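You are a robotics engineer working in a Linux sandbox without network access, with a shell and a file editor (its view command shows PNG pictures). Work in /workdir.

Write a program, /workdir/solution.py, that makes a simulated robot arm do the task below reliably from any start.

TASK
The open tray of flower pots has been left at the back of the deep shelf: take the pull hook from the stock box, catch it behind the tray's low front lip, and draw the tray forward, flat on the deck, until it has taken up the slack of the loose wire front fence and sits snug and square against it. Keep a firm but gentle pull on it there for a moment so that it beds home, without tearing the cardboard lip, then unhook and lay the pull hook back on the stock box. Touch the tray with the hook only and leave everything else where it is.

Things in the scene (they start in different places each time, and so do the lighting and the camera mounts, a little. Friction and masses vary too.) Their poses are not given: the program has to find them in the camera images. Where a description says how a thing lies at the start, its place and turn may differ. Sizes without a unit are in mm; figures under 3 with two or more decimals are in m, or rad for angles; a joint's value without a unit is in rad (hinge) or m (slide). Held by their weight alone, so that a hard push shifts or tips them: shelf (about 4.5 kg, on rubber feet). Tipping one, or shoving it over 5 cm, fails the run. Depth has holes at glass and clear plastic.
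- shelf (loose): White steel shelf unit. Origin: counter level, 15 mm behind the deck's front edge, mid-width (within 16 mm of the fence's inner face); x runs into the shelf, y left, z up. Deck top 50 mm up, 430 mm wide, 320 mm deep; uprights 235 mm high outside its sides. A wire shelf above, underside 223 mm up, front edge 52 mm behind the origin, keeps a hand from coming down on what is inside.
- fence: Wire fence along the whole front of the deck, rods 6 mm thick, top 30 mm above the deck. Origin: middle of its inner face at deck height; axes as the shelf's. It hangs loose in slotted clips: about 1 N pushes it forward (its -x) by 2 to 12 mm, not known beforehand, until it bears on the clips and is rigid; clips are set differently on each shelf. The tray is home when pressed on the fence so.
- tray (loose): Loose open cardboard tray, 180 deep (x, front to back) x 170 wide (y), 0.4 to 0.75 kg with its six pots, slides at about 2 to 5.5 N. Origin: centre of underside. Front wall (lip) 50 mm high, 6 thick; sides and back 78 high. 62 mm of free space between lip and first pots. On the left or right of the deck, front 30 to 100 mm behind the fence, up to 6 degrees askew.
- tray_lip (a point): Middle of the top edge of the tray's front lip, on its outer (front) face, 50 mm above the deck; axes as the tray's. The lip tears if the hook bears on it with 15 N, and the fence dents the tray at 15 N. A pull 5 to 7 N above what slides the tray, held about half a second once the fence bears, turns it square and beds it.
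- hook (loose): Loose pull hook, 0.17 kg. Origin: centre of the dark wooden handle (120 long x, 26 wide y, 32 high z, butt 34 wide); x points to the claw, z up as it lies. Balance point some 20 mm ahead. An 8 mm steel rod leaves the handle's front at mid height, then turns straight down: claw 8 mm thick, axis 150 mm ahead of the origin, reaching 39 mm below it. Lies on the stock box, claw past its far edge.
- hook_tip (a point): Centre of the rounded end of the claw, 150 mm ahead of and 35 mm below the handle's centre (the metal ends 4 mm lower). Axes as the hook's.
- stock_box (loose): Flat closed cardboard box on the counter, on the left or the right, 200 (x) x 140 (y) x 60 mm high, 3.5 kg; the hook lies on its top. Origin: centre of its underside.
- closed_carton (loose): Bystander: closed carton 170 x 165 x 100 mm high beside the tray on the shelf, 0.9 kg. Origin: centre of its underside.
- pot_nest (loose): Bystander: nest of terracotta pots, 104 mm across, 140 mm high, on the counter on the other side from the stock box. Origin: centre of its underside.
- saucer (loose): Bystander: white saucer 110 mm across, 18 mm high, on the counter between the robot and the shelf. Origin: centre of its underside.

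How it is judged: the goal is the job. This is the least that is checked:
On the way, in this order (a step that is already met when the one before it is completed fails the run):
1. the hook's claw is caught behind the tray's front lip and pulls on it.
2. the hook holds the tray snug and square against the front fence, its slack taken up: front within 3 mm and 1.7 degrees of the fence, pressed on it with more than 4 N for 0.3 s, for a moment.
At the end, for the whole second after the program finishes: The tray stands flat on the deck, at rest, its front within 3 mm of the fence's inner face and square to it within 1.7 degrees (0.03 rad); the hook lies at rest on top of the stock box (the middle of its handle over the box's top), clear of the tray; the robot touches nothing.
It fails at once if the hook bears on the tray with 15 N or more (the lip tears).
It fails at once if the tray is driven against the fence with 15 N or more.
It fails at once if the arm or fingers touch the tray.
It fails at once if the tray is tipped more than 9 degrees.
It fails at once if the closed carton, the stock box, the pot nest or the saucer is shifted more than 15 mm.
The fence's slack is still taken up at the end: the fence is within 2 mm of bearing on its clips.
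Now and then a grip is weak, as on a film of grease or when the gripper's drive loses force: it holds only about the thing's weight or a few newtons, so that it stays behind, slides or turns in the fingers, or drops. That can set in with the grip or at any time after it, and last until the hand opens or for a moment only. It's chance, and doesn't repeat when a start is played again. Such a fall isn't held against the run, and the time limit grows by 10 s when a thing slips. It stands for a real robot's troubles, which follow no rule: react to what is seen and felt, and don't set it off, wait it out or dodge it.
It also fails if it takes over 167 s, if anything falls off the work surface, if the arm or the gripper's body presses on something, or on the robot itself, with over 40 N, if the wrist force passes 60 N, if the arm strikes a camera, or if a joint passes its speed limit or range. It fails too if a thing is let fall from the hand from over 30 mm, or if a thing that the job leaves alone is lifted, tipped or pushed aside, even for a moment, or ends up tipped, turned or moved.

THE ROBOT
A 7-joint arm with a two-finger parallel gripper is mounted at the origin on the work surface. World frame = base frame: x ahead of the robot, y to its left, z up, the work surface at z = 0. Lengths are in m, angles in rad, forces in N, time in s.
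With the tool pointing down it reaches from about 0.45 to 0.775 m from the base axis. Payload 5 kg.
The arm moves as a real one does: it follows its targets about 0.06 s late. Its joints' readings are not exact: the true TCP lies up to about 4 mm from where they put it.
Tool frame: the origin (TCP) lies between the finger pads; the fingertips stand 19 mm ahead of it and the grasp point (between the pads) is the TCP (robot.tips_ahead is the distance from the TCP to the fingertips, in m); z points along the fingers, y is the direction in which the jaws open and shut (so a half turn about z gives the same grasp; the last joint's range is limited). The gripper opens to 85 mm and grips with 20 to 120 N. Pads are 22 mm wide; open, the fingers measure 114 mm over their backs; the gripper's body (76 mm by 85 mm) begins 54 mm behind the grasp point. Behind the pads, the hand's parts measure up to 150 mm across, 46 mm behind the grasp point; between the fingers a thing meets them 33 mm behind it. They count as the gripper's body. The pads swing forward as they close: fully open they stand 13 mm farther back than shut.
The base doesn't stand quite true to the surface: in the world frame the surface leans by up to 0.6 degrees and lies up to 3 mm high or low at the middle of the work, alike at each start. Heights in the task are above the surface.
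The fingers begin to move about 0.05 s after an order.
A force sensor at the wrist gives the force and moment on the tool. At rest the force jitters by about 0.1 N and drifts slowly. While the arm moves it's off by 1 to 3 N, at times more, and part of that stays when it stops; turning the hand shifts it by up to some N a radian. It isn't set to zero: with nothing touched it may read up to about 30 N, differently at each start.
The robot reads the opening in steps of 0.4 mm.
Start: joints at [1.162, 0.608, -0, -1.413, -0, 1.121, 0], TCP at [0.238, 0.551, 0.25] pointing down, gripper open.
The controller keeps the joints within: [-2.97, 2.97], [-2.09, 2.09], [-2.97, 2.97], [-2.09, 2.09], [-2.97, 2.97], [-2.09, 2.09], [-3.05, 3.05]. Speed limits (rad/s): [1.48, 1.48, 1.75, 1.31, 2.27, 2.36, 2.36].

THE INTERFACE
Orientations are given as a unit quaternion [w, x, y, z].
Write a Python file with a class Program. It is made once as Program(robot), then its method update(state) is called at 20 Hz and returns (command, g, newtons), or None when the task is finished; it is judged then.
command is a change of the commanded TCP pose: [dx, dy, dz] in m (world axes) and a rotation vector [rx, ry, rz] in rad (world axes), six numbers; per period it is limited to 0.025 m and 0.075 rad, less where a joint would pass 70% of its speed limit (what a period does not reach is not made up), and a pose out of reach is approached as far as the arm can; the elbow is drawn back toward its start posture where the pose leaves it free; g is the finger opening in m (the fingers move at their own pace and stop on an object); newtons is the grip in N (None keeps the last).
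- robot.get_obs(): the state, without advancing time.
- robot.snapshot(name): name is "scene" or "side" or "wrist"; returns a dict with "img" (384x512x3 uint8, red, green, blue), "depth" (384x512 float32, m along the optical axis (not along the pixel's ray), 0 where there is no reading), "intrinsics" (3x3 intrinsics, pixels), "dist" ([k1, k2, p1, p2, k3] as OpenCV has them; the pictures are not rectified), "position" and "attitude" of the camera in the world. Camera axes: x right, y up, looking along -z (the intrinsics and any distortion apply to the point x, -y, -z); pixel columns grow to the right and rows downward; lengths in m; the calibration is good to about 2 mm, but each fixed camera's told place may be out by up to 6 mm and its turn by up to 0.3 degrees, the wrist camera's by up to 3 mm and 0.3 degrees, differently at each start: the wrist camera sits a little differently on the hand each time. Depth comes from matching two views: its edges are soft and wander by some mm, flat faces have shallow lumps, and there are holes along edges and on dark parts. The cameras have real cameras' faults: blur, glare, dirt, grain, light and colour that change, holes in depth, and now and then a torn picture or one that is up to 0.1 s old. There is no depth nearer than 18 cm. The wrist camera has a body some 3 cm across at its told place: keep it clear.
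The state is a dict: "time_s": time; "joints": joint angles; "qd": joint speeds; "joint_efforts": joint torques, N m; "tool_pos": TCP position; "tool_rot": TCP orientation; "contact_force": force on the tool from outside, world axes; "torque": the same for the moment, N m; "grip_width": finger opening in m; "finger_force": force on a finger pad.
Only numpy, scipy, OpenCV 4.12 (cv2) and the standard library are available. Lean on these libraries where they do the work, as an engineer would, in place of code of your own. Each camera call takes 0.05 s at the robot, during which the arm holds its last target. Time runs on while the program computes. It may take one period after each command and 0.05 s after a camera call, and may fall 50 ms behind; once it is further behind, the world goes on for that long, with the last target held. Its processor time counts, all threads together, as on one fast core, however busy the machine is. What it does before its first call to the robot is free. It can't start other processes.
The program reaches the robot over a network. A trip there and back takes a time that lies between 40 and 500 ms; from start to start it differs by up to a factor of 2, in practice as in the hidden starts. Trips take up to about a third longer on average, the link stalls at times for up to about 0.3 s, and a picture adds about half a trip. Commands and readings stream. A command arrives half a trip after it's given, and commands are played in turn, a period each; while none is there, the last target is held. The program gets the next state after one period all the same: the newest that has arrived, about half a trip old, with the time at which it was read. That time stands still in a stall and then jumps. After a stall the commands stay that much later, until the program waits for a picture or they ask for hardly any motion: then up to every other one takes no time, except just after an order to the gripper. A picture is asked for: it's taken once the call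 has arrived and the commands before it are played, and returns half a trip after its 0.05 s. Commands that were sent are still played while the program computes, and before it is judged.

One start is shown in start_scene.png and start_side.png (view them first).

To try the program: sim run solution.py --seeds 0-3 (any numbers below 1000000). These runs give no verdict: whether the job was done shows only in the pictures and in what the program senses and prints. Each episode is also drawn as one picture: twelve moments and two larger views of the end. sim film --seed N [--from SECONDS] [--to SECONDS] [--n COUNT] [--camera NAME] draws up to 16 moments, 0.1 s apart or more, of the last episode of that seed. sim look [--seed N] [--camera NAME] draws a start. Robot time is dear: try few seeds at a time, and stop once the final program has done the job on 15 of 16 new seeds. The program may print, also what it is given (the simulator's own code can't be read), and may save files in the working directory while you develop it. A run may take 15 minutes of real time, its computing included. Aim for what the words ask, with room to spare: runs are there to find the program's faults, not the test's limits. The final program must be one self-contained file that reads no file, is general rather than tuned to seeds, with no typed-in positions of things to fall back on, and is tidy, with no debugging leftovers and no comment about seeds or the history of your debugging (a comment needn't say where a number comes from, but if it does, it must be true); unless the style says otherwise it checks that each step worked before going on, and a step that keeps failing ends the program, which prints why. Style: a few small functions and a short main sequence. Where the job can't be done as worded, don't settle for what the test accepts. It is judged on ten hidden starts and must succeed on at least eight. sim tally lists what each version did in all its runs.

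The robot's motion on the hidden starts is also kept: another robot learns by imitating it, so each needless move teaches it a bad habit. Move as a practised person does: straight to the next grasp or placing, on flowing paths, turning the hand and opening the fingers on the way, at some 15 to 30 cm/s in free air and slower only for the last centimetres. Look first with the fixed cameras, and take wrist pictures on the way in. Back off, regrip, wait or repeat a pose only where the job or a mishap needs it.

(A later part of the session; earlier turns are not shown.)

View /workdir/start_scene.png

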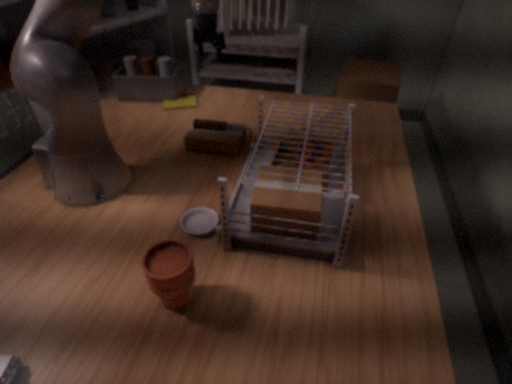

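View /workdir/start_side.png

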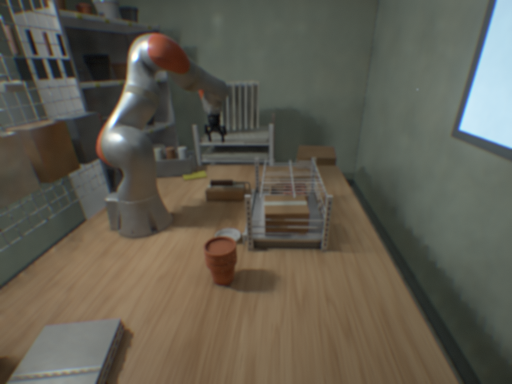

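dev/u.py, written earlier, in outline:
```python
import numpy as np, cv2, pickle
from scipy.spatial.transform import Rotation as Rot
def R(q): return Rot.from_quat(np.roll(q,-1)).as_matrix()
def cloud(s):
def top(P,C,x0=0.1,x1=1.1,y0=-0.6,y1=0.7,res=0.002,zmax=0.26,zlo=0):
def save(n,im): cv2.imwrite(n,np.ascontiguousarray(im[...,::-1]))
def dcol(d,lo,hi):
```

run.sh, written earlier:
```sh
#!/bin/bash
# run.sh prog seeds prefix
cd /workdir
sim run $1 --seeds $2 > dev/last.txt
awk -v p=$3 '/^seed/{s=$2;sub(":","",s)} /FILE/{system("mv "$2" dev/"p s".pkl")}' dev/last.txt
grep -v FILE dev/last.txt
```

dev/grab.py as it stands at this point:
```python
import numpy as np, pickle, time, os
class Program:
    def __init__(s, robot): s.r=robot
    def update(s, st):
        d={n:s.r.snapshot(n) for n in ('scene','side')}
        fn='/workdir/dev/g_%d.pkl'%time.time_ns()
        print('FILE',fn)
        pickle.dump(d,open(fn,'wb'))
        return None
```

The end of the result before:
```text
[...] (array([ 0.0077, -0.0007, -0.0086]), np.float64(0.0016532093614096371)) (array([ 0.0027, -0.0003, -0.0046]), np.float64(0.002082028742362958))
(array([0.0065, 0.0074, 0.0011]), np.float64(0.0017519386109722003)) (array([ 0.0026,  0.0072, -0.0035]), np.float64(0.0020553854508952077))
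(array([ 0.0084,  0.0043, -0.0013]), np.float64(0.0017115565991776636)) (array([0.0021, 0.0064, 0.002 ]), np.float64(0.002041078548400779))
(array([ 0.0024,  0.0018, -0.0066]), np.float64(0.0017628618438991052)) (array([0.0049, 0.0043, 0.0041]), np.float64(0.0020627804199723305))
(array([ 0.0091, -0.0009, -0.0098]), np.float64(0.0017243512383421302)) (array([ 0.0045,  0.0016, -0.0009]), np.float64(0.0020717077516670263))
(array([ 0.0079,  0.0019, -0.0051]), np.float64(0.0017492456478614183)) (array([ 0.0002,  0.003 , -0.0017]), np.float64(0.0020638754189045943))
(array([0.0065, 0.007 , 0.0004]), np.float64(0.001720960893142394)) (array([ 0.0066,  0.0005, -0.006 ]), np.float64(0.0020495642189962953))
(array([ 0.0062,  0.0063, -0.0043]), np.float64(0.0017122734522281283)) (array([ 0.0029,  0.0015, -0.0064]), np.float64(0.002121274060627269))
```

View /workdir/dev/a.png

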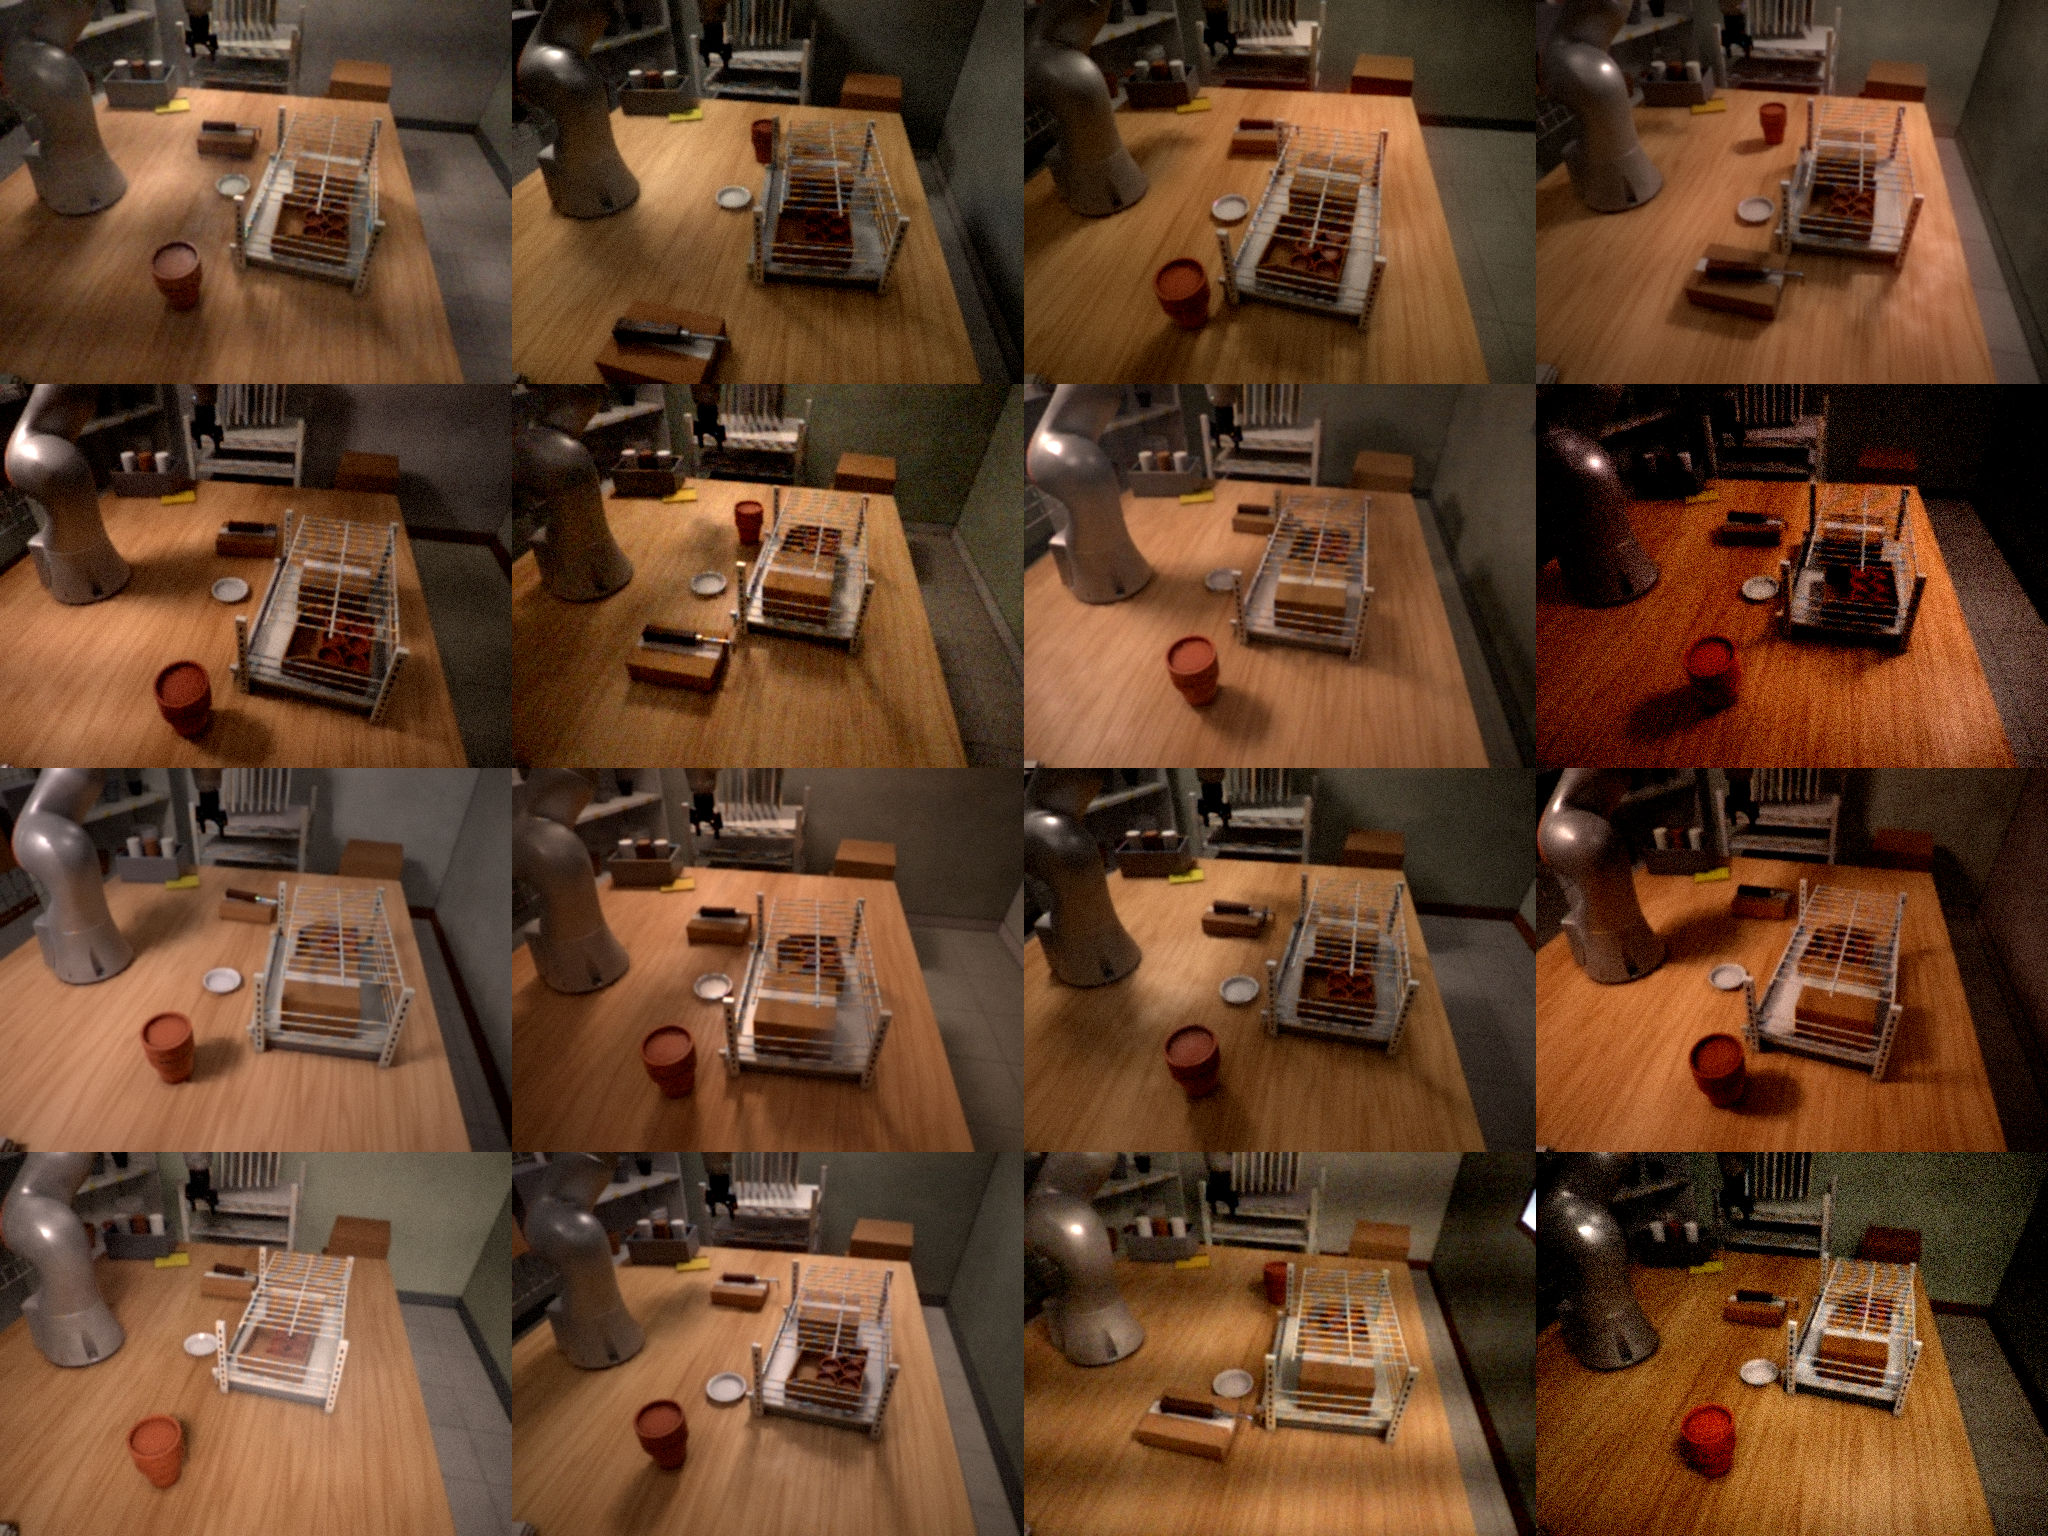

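```bash
cd /workdir/dev; cat >> u.py <<'E'
def lcloud(s):
    P,C=cloud(s); k,_=level(s); c=s['position']
    h=lambda P:P[...,2]-k[0]*(P[...,0]-.5)-k[1]*P[...,1]-k[2]
    z=h(P); sc=c[2]/(c[2]-k[2]*.7)
    P=c+(P-c)*sc; P[:,2]=z*sc
    return P,C
E
python3 -c "
from u import *
D=[pickle.load(open(f'g{i}.pkl','rb')) for i in range(16)]
ims=[]
for d in D:
    a=[lcloud(d[n]) for n in ('scene','side')]
    P=np.vstack([x[0] for x in a]);C=np.vstack([x[1] for x in a])
    im=top(P,C,x0=.2,x1=1.0,y0=-.65,y1=.65,res=0.0026)[1]
    for x in (.4,.6): im[int((1-x)/.0026),::4]=255
    ims.append(im)
save('a.png',np.vstack([np.hstack(ims[i*4:i*4+4]) for i in range(4)]))
"
```

View /workdir/dev/a.png

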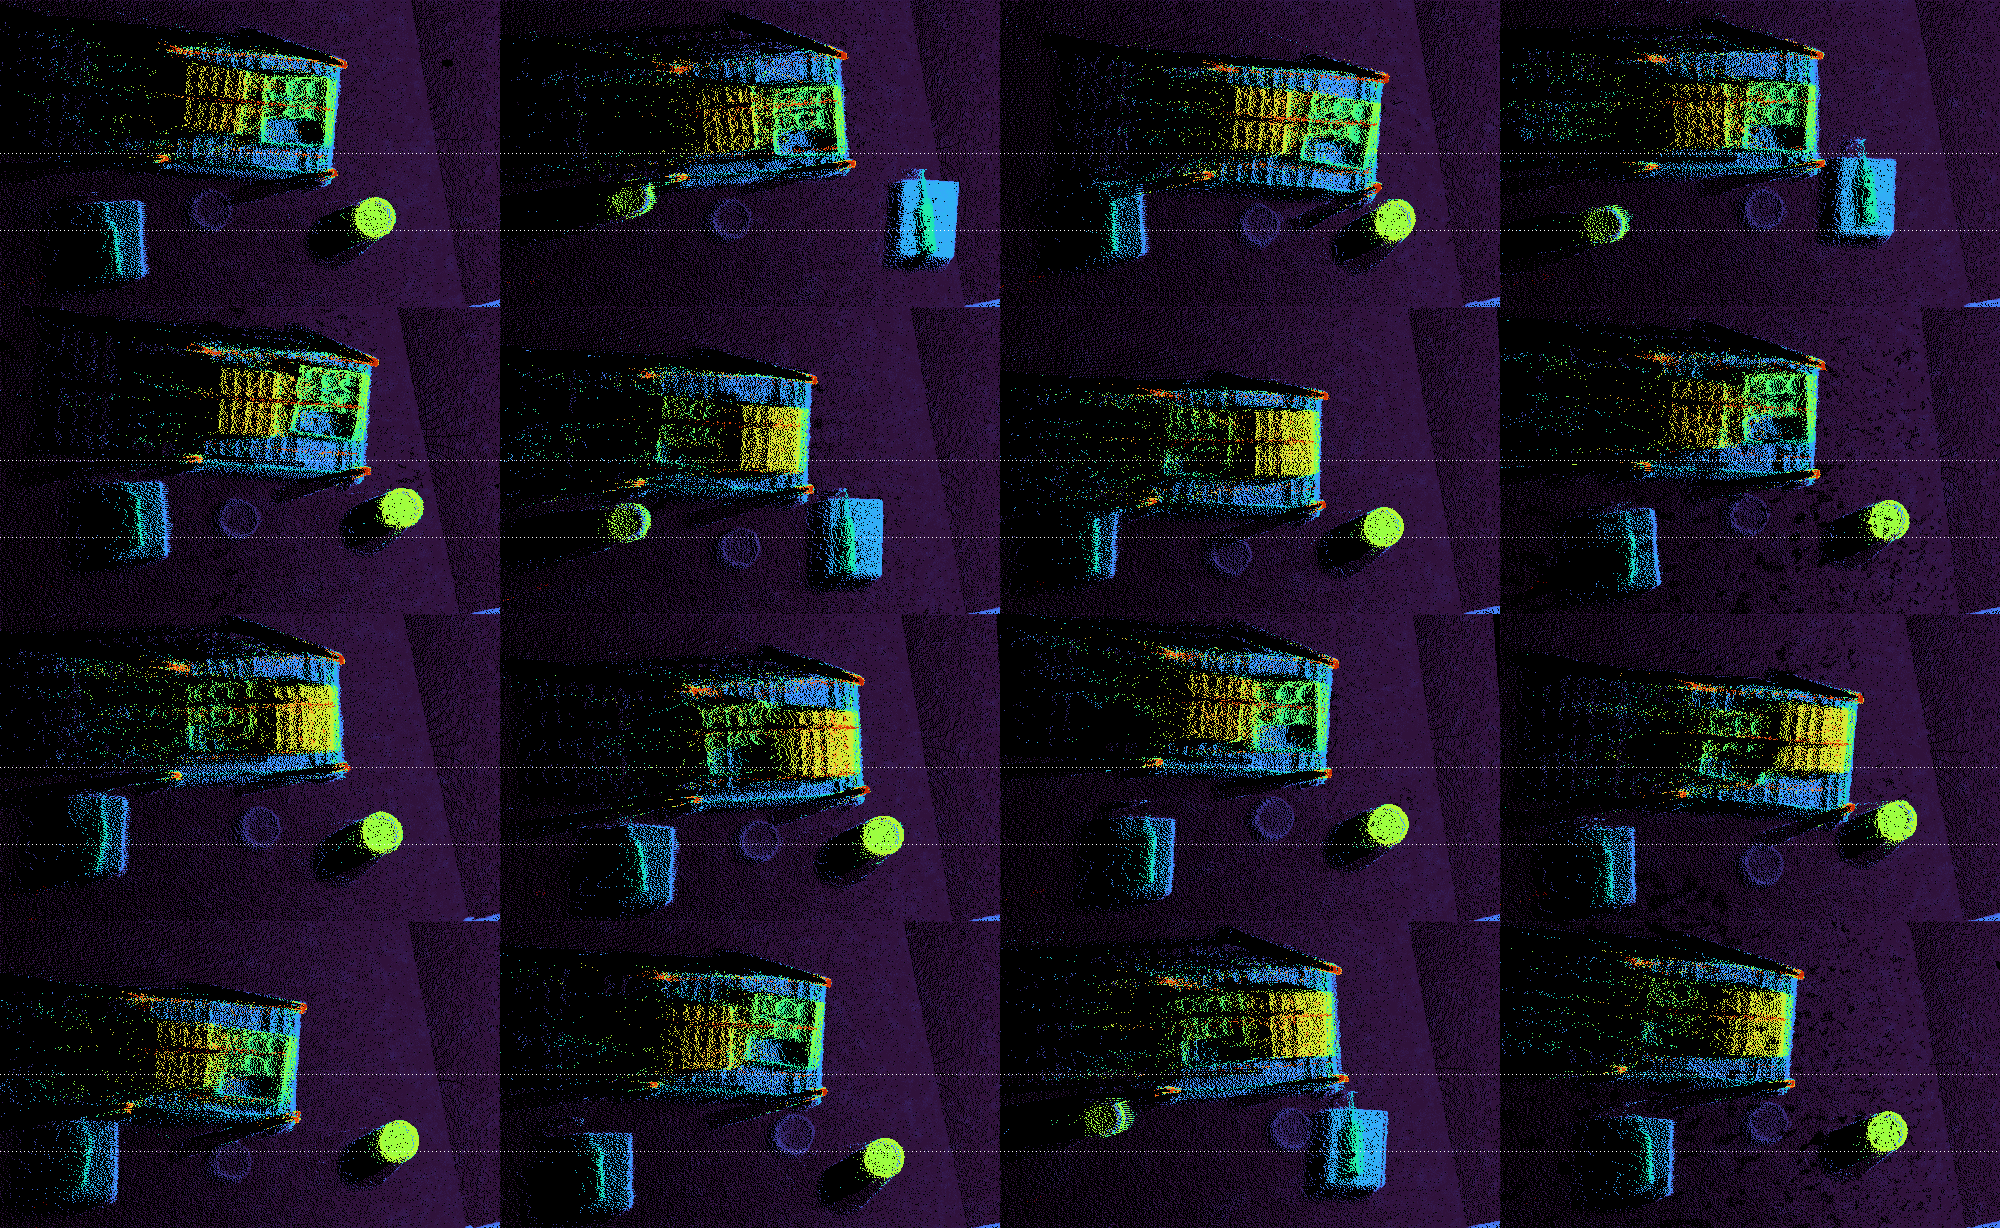

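```bash
cd /workdir/dev; cat > c1.py <<'E'
import numpy as np, cv2, pickle, time
from scipy import ndimage
from scipy.optimize import least_squares
from scipy.spatial.transform import Rotation as Rot
def rotation(q): return Rot.from_quat(np.roll(q,-1))
def cloud(s):
    v,u=np.nonzero(s['depth']); d=s['depth'][v,u]
    n=cv2.undistortPoints(np.float32(np.c_[u,v])[:,None],s['intrinsics'],s['dist'])[:,0]
    return rotation(s['attitude']).apply(np.c_[n[:,0]*d,-n[:,1]*d,-d])+s['position']
def levelled(s):
    P=cloud(s); P=P[(np.hypot(P[:,0],P[:,1])<1.0)&(P[:,0]>.2)&(abs(P[:,1])<.62)]
    Q=P[abs(P[:,2])<.03][::10]
    for t in (.012,.006,.004):
        A=np.c_[Q[:,:2],np.ones(len(Q))]; k=np.linalg.lstsq(A,Q[:,2],rcond=None)[0]; Q=Q[abs(A@k-Q[:,2])<t]
    P[:,2]-=P[:,:2]@k[:2]+k[2]
    return P
def turn(a): return np.array([[np.cos(a),-np.sin(a)],[np.sin(a),np.cos(a)]])
CELL=.005
def grid(P): return np.float32(np.histogram2d(P[:,0],P[:,1],(220,280),((0,1.1),(-.7,.7)))[0]>0)
def match(layers,yaws,half):
    n=int(half/CELL); g=np.stack(np.mgrid[-n:n+1,-n:n+1],-1)*CELL; best=(-1e9,)
    for a in yaws:
        l=g@turn(a)
        sc=sum(cv2.filter2D(m,-1,np.float32(f(l[...,0],l[...,1])),borderType=cv2.BORDER_CONSTANT) for m,f in layers)
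        i,j=np.unravel_index(sc.argmax(),sc.shape)
        best=max(best,(sc[i,j],(i+.5)*CELL,(j+.5)*CELL-.7,a))
    return np.array(best[1:]),best[0]
def local(P,p): return np.c_[(P[:,:2]-p[:2])@turn(p[2]),P[:,2]]
def find_shelf(P):
    Q=P[(P[:,2]>.17)&(P[:,2]<.24)]
    p,s=match([(grid(Q),lambda x,y:np.exp(-((abs(x)-.1425)/.01)**2-((abs(y)-.225)/.014)**2))],np.radians(np.arange(-14,15,1)),.3)
    p[:2]-=turn(p[2])@[.145,0]
    return p,s
def find_box(P,sh):
    L=local(P,sh); P=P[~((L[:,0]>-.04)&(abs(L[:,1])<.25))]
    ins=lambda x,y:(abs(x)<.1)&(abs(y)<.07)
    m=grid(P[(P[:,2]>.04)&(P[:,2]<.1)])-grid(P[(P[:,2]<.015)])-2*grid(P[(P[:,2]>.11)&(P[:,2]<.16)])
    return match([(m,ins)],np.radians(np.arange(-20,21,4)),.13)
if __name__=='__main__':
  np.set_printoptions(precision=3,suppress=True)
  for i in range(16):
    d=pickle.load(open(f'g{i}.pkl','rb')); t=time.process_time()
    P=np.vstack([levelled(d[n]) for n in ('scene','side')])
    sh,s=find_shelf(P); L=local(P,sh); b=find_box(P,sh)
    t=time.process_time()-t
    Q=L[(L[:,2]>.17)&(L[:,2]<.24)]
    posts=[np.median(Q[np.hypot(Q[:,0]-x,Q[:,1]-y)<.025,:2],0) for x in (0.0025,.2875) for y in (-.225,.225)]
    c=[grid(L[(abs(L[:,2]-.152)<.009)&(abs(L[:,0]-.15)<.11)&(abs(L[:,1]-y)<.07)]).sum() for y in(-.11,.11)]
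    print(i,sh,round(s),b,np.ravel(posts),c,round(t,2))
E
python3 c1.py | sed 's/np.float32//g'
```

```text
0 [ 0.568  0.    -0.087] 40 (array([0.378, 0.343, 0.07 ]), (547.0)) [ 0.003 -0.224  0.002  0.217  0.283 -0.226  0.284  0.215] [(35.0), (416.0)] 0.58
1 [ 0.553 -0.04   0.087] 44 (array([ 0.427, -0.457, -0.07 ]), (1077.0)) [ 0.002 -0.224  0.004  0.22   0.283 -0.227  0.286  0.211] [(26.0), (374.0)] 0.55
2 [ 0.528 -0.107 -0.07 ] 48 (array([0.427, 0.353, 0.14 ]), (541.0)) [ 0.001 -0.226  0.002  0.218  0.283 -0.227  0.285  0.214] [(52.0), (520.0)] 0.54
3 [0.568 0.045 0.017] 44 (array([ 0.487, -0.292, -0.07 ]), (1022.0)) [ 0.002 -0.226  0.001  0.217  0.285 -0.226  0.286  0.216] [(37.0), (337.0)] 0.55
4 [ 0.588 -0.077 -0.07 ] 46 (array([0.443, 0.298, 0.07 ]), (599.0)) [ 0.002 -0.228  0.002  0.217  0.284 -0.228  0.285  0.213] [(42.0), (468.0)] 0.54
5 [ 0.533  0.068 -0.035] 41 (array([ 0.393, -0.267, -0.07 ]), (963.0)) [ 0.001 -0.226  0.001  0.22   0.285 -0.225  0.284  0.21 ] [(829.0), (47.0)] 0.54
6 [ 0.488  0.04  -0.017] 47 (array([ 0.403,  0.417, -0.209]), (370.0)) [ 0.003 -0.231  0.003  0.213  0.285 -0.231  0.286  0.213] [(798.0), (40.0)] 0.54
7 [ 0.573  0.055 -0.052] 41 (array([0.367, 0.323, 0.07 ]), (543.0)) [ 0.006 -0.23   0.005  0.214  0.287 -0.23   0.285  0.212] [(16.0), (329.0)] 0.54
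8 [ 0.588 -0.02   0.052] 46 (array([0.422, 0.407, 0.07 ]), (534.0)) [ 0.004 -0.227  0.003  0.217  0.285 -0.227  0.287  0.212] [(822.0), (41.0)] 0.54
9 [ 0.528 -0.075  0.052] 42 (array([ 0.348,  0.273, -0.07 ]), (690.0)) [ 0.005 -0.23   0.002  0.213  0.286 -0.23   0.285  0.209] [(836.0), (33.0)] 0.54
10 [ 0.598  0.023 -0.07 ] 44 (array([ 0.367,  0.278, -0.07 ]), (572.0)) [ 0.005 -0.231  0.003  0.215  0.286 -0.229  0.285  0.213] [(28.0), (357.0)] 0.53
11 [ 0.513 -0.042 -0.07 ] 47 (array([0.338, 0.383, 0.07 ]), (523.0)) [-0.001 -0.224  0.003  0.22   0.284 -0.227  0.289  0.216] [(853.0), (56.0)] 0.54
12 [ 0.503  0.105 -0.052] 40 (array([ 0.378,  0.427, -0.07 ]), (634.0)) [ 0.001 -0.226  0.004  0.219  0.284 -0.227  0.291  0.216] [(41.0), (304.0)] 0.54
13 [ 0.563  0.033 -0.035] 42 (array([0.343, 0.388, 0.07 ]), (615.0)) [ 0.001 -0.226  0.004  0.219  0.284 -0.227  0.286  0.216] [(29.0), (367.0)] 0.55
14 [ 0.573 -0.018  0.07 ] 46 (array([ 0.408, -0.267, -0.07 ]), (1004.0)) [ 0.003 -0.224  0.003  0.22   0.284 -0.224  0.285  0.212] [(816.0), (17.0)] 0.54
15 [ 0.593  0.12  -0.087] 43 (array([ 0.383,  0.283, -0.07 ]), (549.0)) [ 0.004 -0.227  0.003  0.218  0.289 -0.227  0.287  0.214] [(770.0), (19.0)] 0.53
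```

```bash
cd /workdir/dev; sed '/^if __name__/,$d' c1.py > e1.py; cat >> e1.py <<'E'
from scipy.interpolate import BSpline
def hand(p): return Rot.from_euler('ZYX',[p[3],-p[4],np.pi])
def reach(p):
    p=p.copy(); w=p[:3]-hand(p).apply([0,0,.28]); r=np.hypot(*w[:2]); need=np.sqrt(max(.425**2-(w[2]-.36)**2,0))
    if r<need: p[:2]+=w[:2]/r*(need-r)
    return p
class Program:
    def __init__(s,r): s.r=r; s.g=s.main(); s.log=[]
    def update(s,st):
        s.st=st; s.log.append(st); return next(s.g,None)
    def move(s,*W):
        W=np.array([s.p,*W]); k=min(2,len(W)-1)
        sp=BSpline(np.r_[[0]*k,np.linspace(0,1,len(W)-k+1),[1]*k],W,k)
        Q=np.array([reach(p) for p in sp(np.linspace(0,1,60))]); d=np.diff(Q,axis=0)
        t=np.r_[0,np.cumsum(np.maximum(np.linalg.norm(d[:,:3],axis=1)/.25,np.linalg.norm(d[:,3:],axis=1)/.9))]
        n=int(t[-1]*1.5/.05)+4
        for u in np.r_[np.arange(1,n+1)/n,1,1,1]:
            p=np.array([np.interp((3*u*u-2*u**3)*t[-1],t,c) for c in Q.T])
            c=np.r_[p[:3]-s.p[:3],(hand(p)*hand(s.p).inv()).as_rotvec()]; s.p=p
            yield c,.06,None
    def main(s):
        x=rotation(s.st['tool_rot']).apply([1,0,0]); s.p=np.r_[s.st['tool_pos'],np.arctan2(x[1],x[0]),0]
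        D={n:s.r.snapshot(n) for n in('scene','side')}
        P=np.vstack([levelled(D[n]) for n in D]); sh,_=find_shelf(P); b,_=find_box(P,sh); L=local(P,sh)
        c=[grid(L[(abs(L[:,2]-.152)<.009)&(abs(L[:,0]-.15)<.11)&(abs(L[:,1]-y)<.07)]).sum() for y in(-.11,.11)]
        ty=.11 if c[0]>c[1] else -.11
        D.update(sh=sh,b=b,ty=ty)
        def snap(n):
            D[n]=s.r.snapshot('wrist'); D[n]['p']=s.p; o=s.r.get_obs(); print(n,np.round(o['tool_pos']-s.p[:3],4),np.round(o['joints'],2),o['time_s'])
        yield from s.move([b[0]-.02,b[1],.20,0,.2]); snap('hook')
        q=sh[:2]+turn(sh[2])@[-.075,ty+.024]
        yield from s.move(np.r_[s.p[:2],.33,0,.2],[*q,.33,sh[2],.35]); snap('tray')
        q=sh[:2]+turn(sh[2])@[0,.15]
        yield from s.move([*q,.33,sh[2],.2]); snap('top')
        D['log']=s.log
        fn='/workdir/dev/g_%d.pkl'%time.time_ns(); print('FILE',fn); pickle.dump(D,open(fn,'wb'))
E
./run.sh dev/e1.py 6-9 e; ./run.sh dev/e1.py 4 e
python3 -c "
from u import *
D=[pickle.load(open(f'e{i}.pkl','rb')) for i in (4,6,7,8,9)]
save('a.png',np.vstack([np.hstack([d['hook']['img'],dcol(d['hook']['depth'],.2,.4),d['tray']['img'],dcol(d['tray']['depth'],.2,.55)]) for d in D]))
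"
```

View /workdir/dev/a.png

```text
seed 6: ran (9.94 s, 0.17 s of it while the program computed)
  peaks (forces smoothed over 0.04 s; joint_speed as a share of its limit): {'wrist_N': 3.92, 'joint_speed': 0.54}
  printed:
    hook [-0.  0. -0.] [ 1.12  0.55 -0.28 -1.7  -0.01  0.78  0.89] 4.1917
    tray [ 0. -0. -0.] [ 0.84  0.03 -0.34 -2.03 -0.23  0.79  0.66] 7.0083
    top [0. 0. 0.] [ 0.66  0.27 -0.3  -1.72  0.    0.97  0.4 ] 8.4333
seed 7: ran (13.43 s, 0.16 s of it while the program computed)
  peaks (forces smoothed over 0.04 s; joint_speed as a share of its limit): {'wrist_N': 4.63, 'joint_speed': 0.37}
  printed:
    hook [0. 0. 0.] [ 1.12  0.38 -0.34 -1.98 -0.04  0.67  0.84] 5.075
    tray [0. 0. 0.] [ 0.41  0.12 -0.5  -1.95  0.09  0.74 -0.08] 8.925
    top [-0.  0.  0.] [ 0.54  0.47 -0.23 -1.44  0.03  1.05  0.38] 11.8833
seed 8: ran (10.82 s, 0.15 s of it while the program computed)
  peaks (forces smoothed over 0.04 s; joint_speed as a share of its limit): {'wrist_N': 4.17, 'joint_speed': 0.62}
  printed:
    hook [-0. -0. -0.] [ 1.07  0.56 -0.28 -1.68 -0.    0.78  0.84] 4.625
    tray [-0.  0. -0.] [ 0.51  0.16 -0.29 -1.88 -0.02  0.76  0.19] 7.8833
    top [-0.  0. -0.] [ 0.39  0.41 -0.21 -1.53  0.06  1.01  0.13] 9.3083
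seed 9: ran (11.51 s, 0.15 s of it while the program computed)
  peaks (forces smoothed over 0.04 s; joint_speed as a share of its limit): {'wrist_N': 3.32, 'joint_speed': 0.6}
  printed:
    hook [ 0.     -0.0001 -0.0001] [ 1.08  0.33 -0.34 -2.05 -0.05  0.63  0.8 ] 5.1167
    tray [ 0. -0. -0.] [ 0.67  0.   -0.53 -2.05 -0.04  0.74  0.11] 8.275
    top [ 0. -0. -0.] [ 0.52  0.27 -0.45 -1.74  0.13  0.96 -0.01] 9.9083
seed 6 drawn, picture: /workdir/pics/film_20_6.png
seed 7 drawn, picture: /workdir/pics/film_20_7.png
seed 8 drawn, picture: /workdir/pics/film_20_8.png
seed 9 drawn, picture: /workdir/pics/film_20_9.png
4 run
seed 4: ran (13.81 s, 0.16 s of it while the program computed)
  peaks (forces smoothed over 0.04 s; joint_speed as a share of its limit): {'wrist_N': 5.83, 'joint_speed': 0.34}
  printed:
    hook [ 0. -0.  0.] [ 0.93  0.45 -0.31 -1.87  0.02  0.68  0.65] 4.9417
    tray [-0.  0. -0.] [-0.    0.21 -0.4  -1.84  0.26  0.79 -0.47] 9.4667
    top [ 0. -0. -0.] [ 0.26  0.43 -0.16 -1.5   0.04  1.02  0.17] 12.2583
seed 4 drawn, picture: /workdir/pics/film_21_4.png
1 run
```

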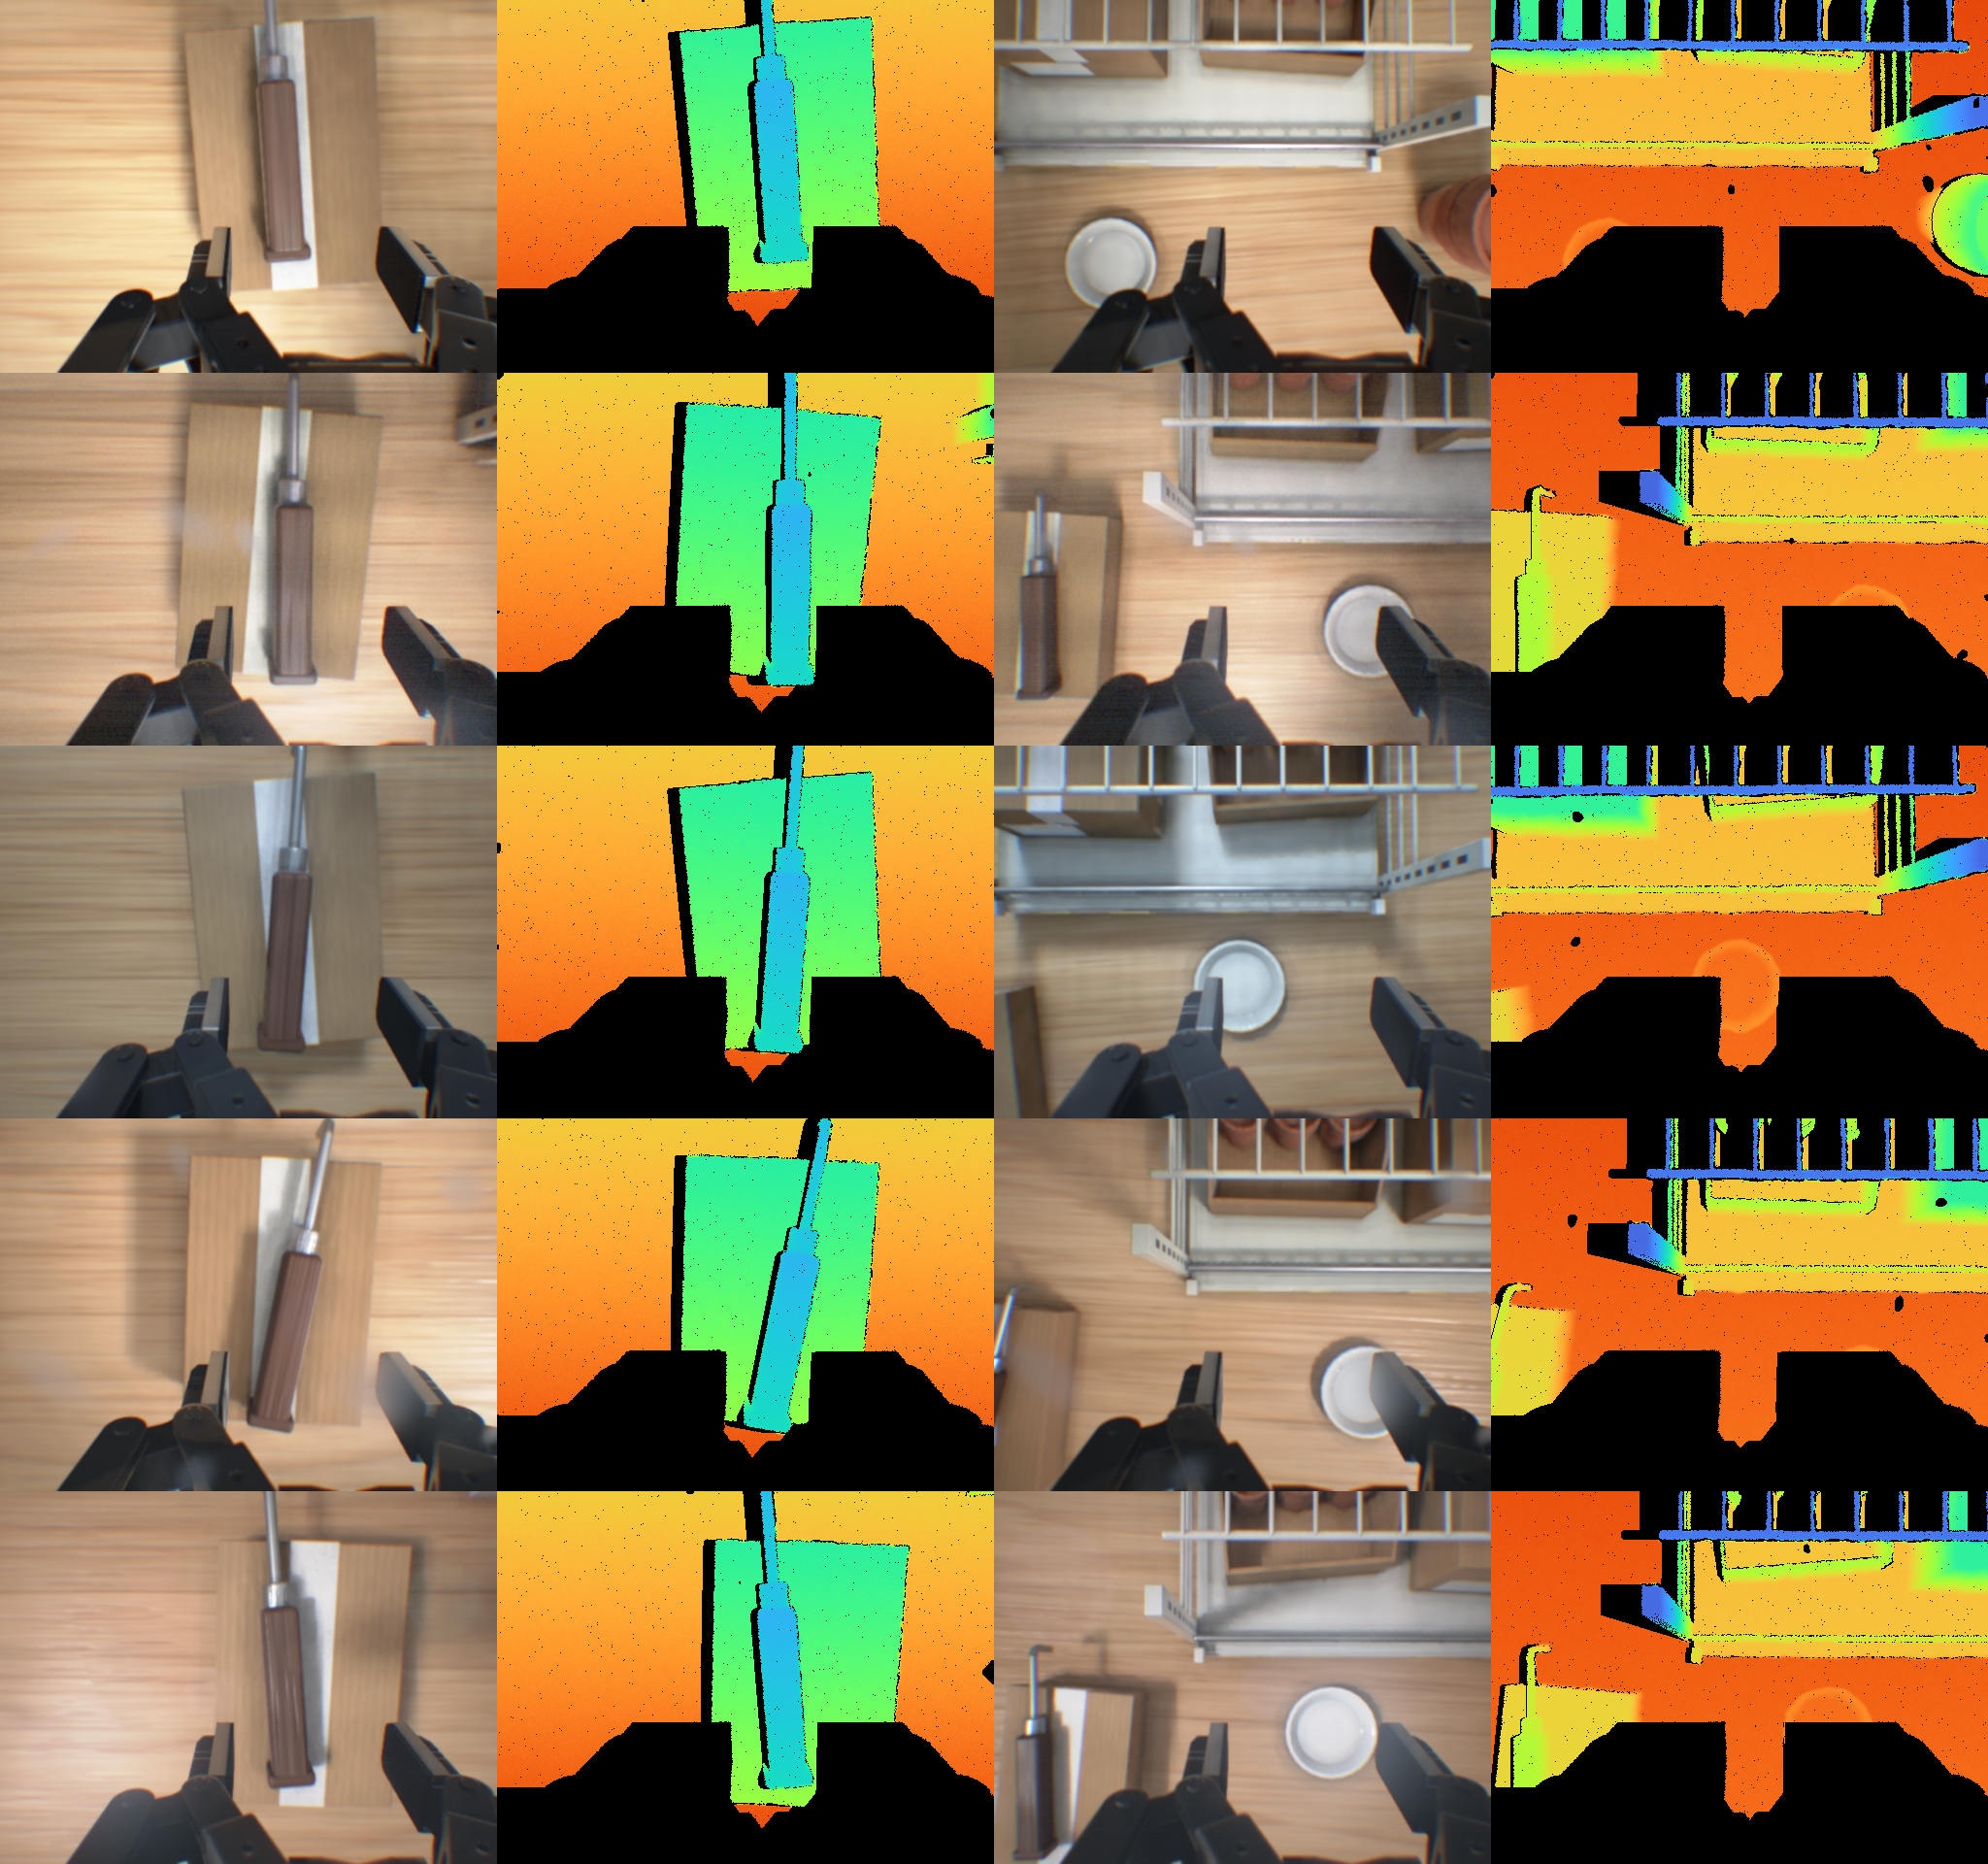

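```bash
cd /workdir/dev; cat > v2.py <<'E'
from u import *
import c1
ims=[]
for i in (4,6,8):
    d=pickle.load(open(f'e{i}.pkl','rb')); row=[]
    for n in ('tray','top'):
        P,C=cloud(d[n]); L=c1.local(P,d['sh'])
        im=top(L,C,x0=-.1,x1=.25,y0=-.27,y1=.27,res=.001)[1][:349,:540]; im[250,::5]=255; row.append(im)
        m=abs(L[:,1]-d['ty'])<.07; Q=L[m]
        im=np.zeros((349,400,3),np.uint8); u=((Q[:,0]+.06)/.00075).astype(int); v=((.25-Q[:,2])/.00075).astype(int); k=(u>=0)&(u<400)&(v>=0)&(v<349); im[v[k],u[k]]=255
        for z in (0,.05,.08,.1,.223): im[int((.25-z)/.00075),::6]=(255,0,0)
        for x in (-.015,0,.052): im[::6,int((x+.06)/.00075)]=(255,0,0)
        row.append(im)
    ims.append(np.hstack(row))
row=[]
for i in (4,6,8,9):
    d=pickle.load(open(f'e{i}.pkl','rb')); P,C=cloud(d['hook']); b=d['b']
    row.append(top(P,C,x0=b[0]-.13,x1=b[0]+.16,y0=b[1]-.16,y1=b[1]+.171,res=.0007,zmax=.1,zlo=.05)[1][:410,:470])
    print([np.median(P[abs(P[:,2]-z)<.008,2]) for z in (0,.06,.092)])
ims.append(np.hstack(row))
save('a.png',np.vstack(ims))
E
python3 v2.py
```

View /workdir/dev/a.png

```text
[np.float64(-0.007655760478216533), np.float64(0.05234920099462559), np.float64(0.08425534589160633)]
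[np.float64(-0.004319469883783594), np.float64(0.05571067199824592), np.float64(0.08741234876260967)]
[np.float64(-0.005534501453491464), np.float64(0.054581405698955726), np.float64(0.0863183396777249)]
[np.float64(-0.005810577806315109), np.float64(0.05449804542564929), np.float64(0.08601002564520827)]
```

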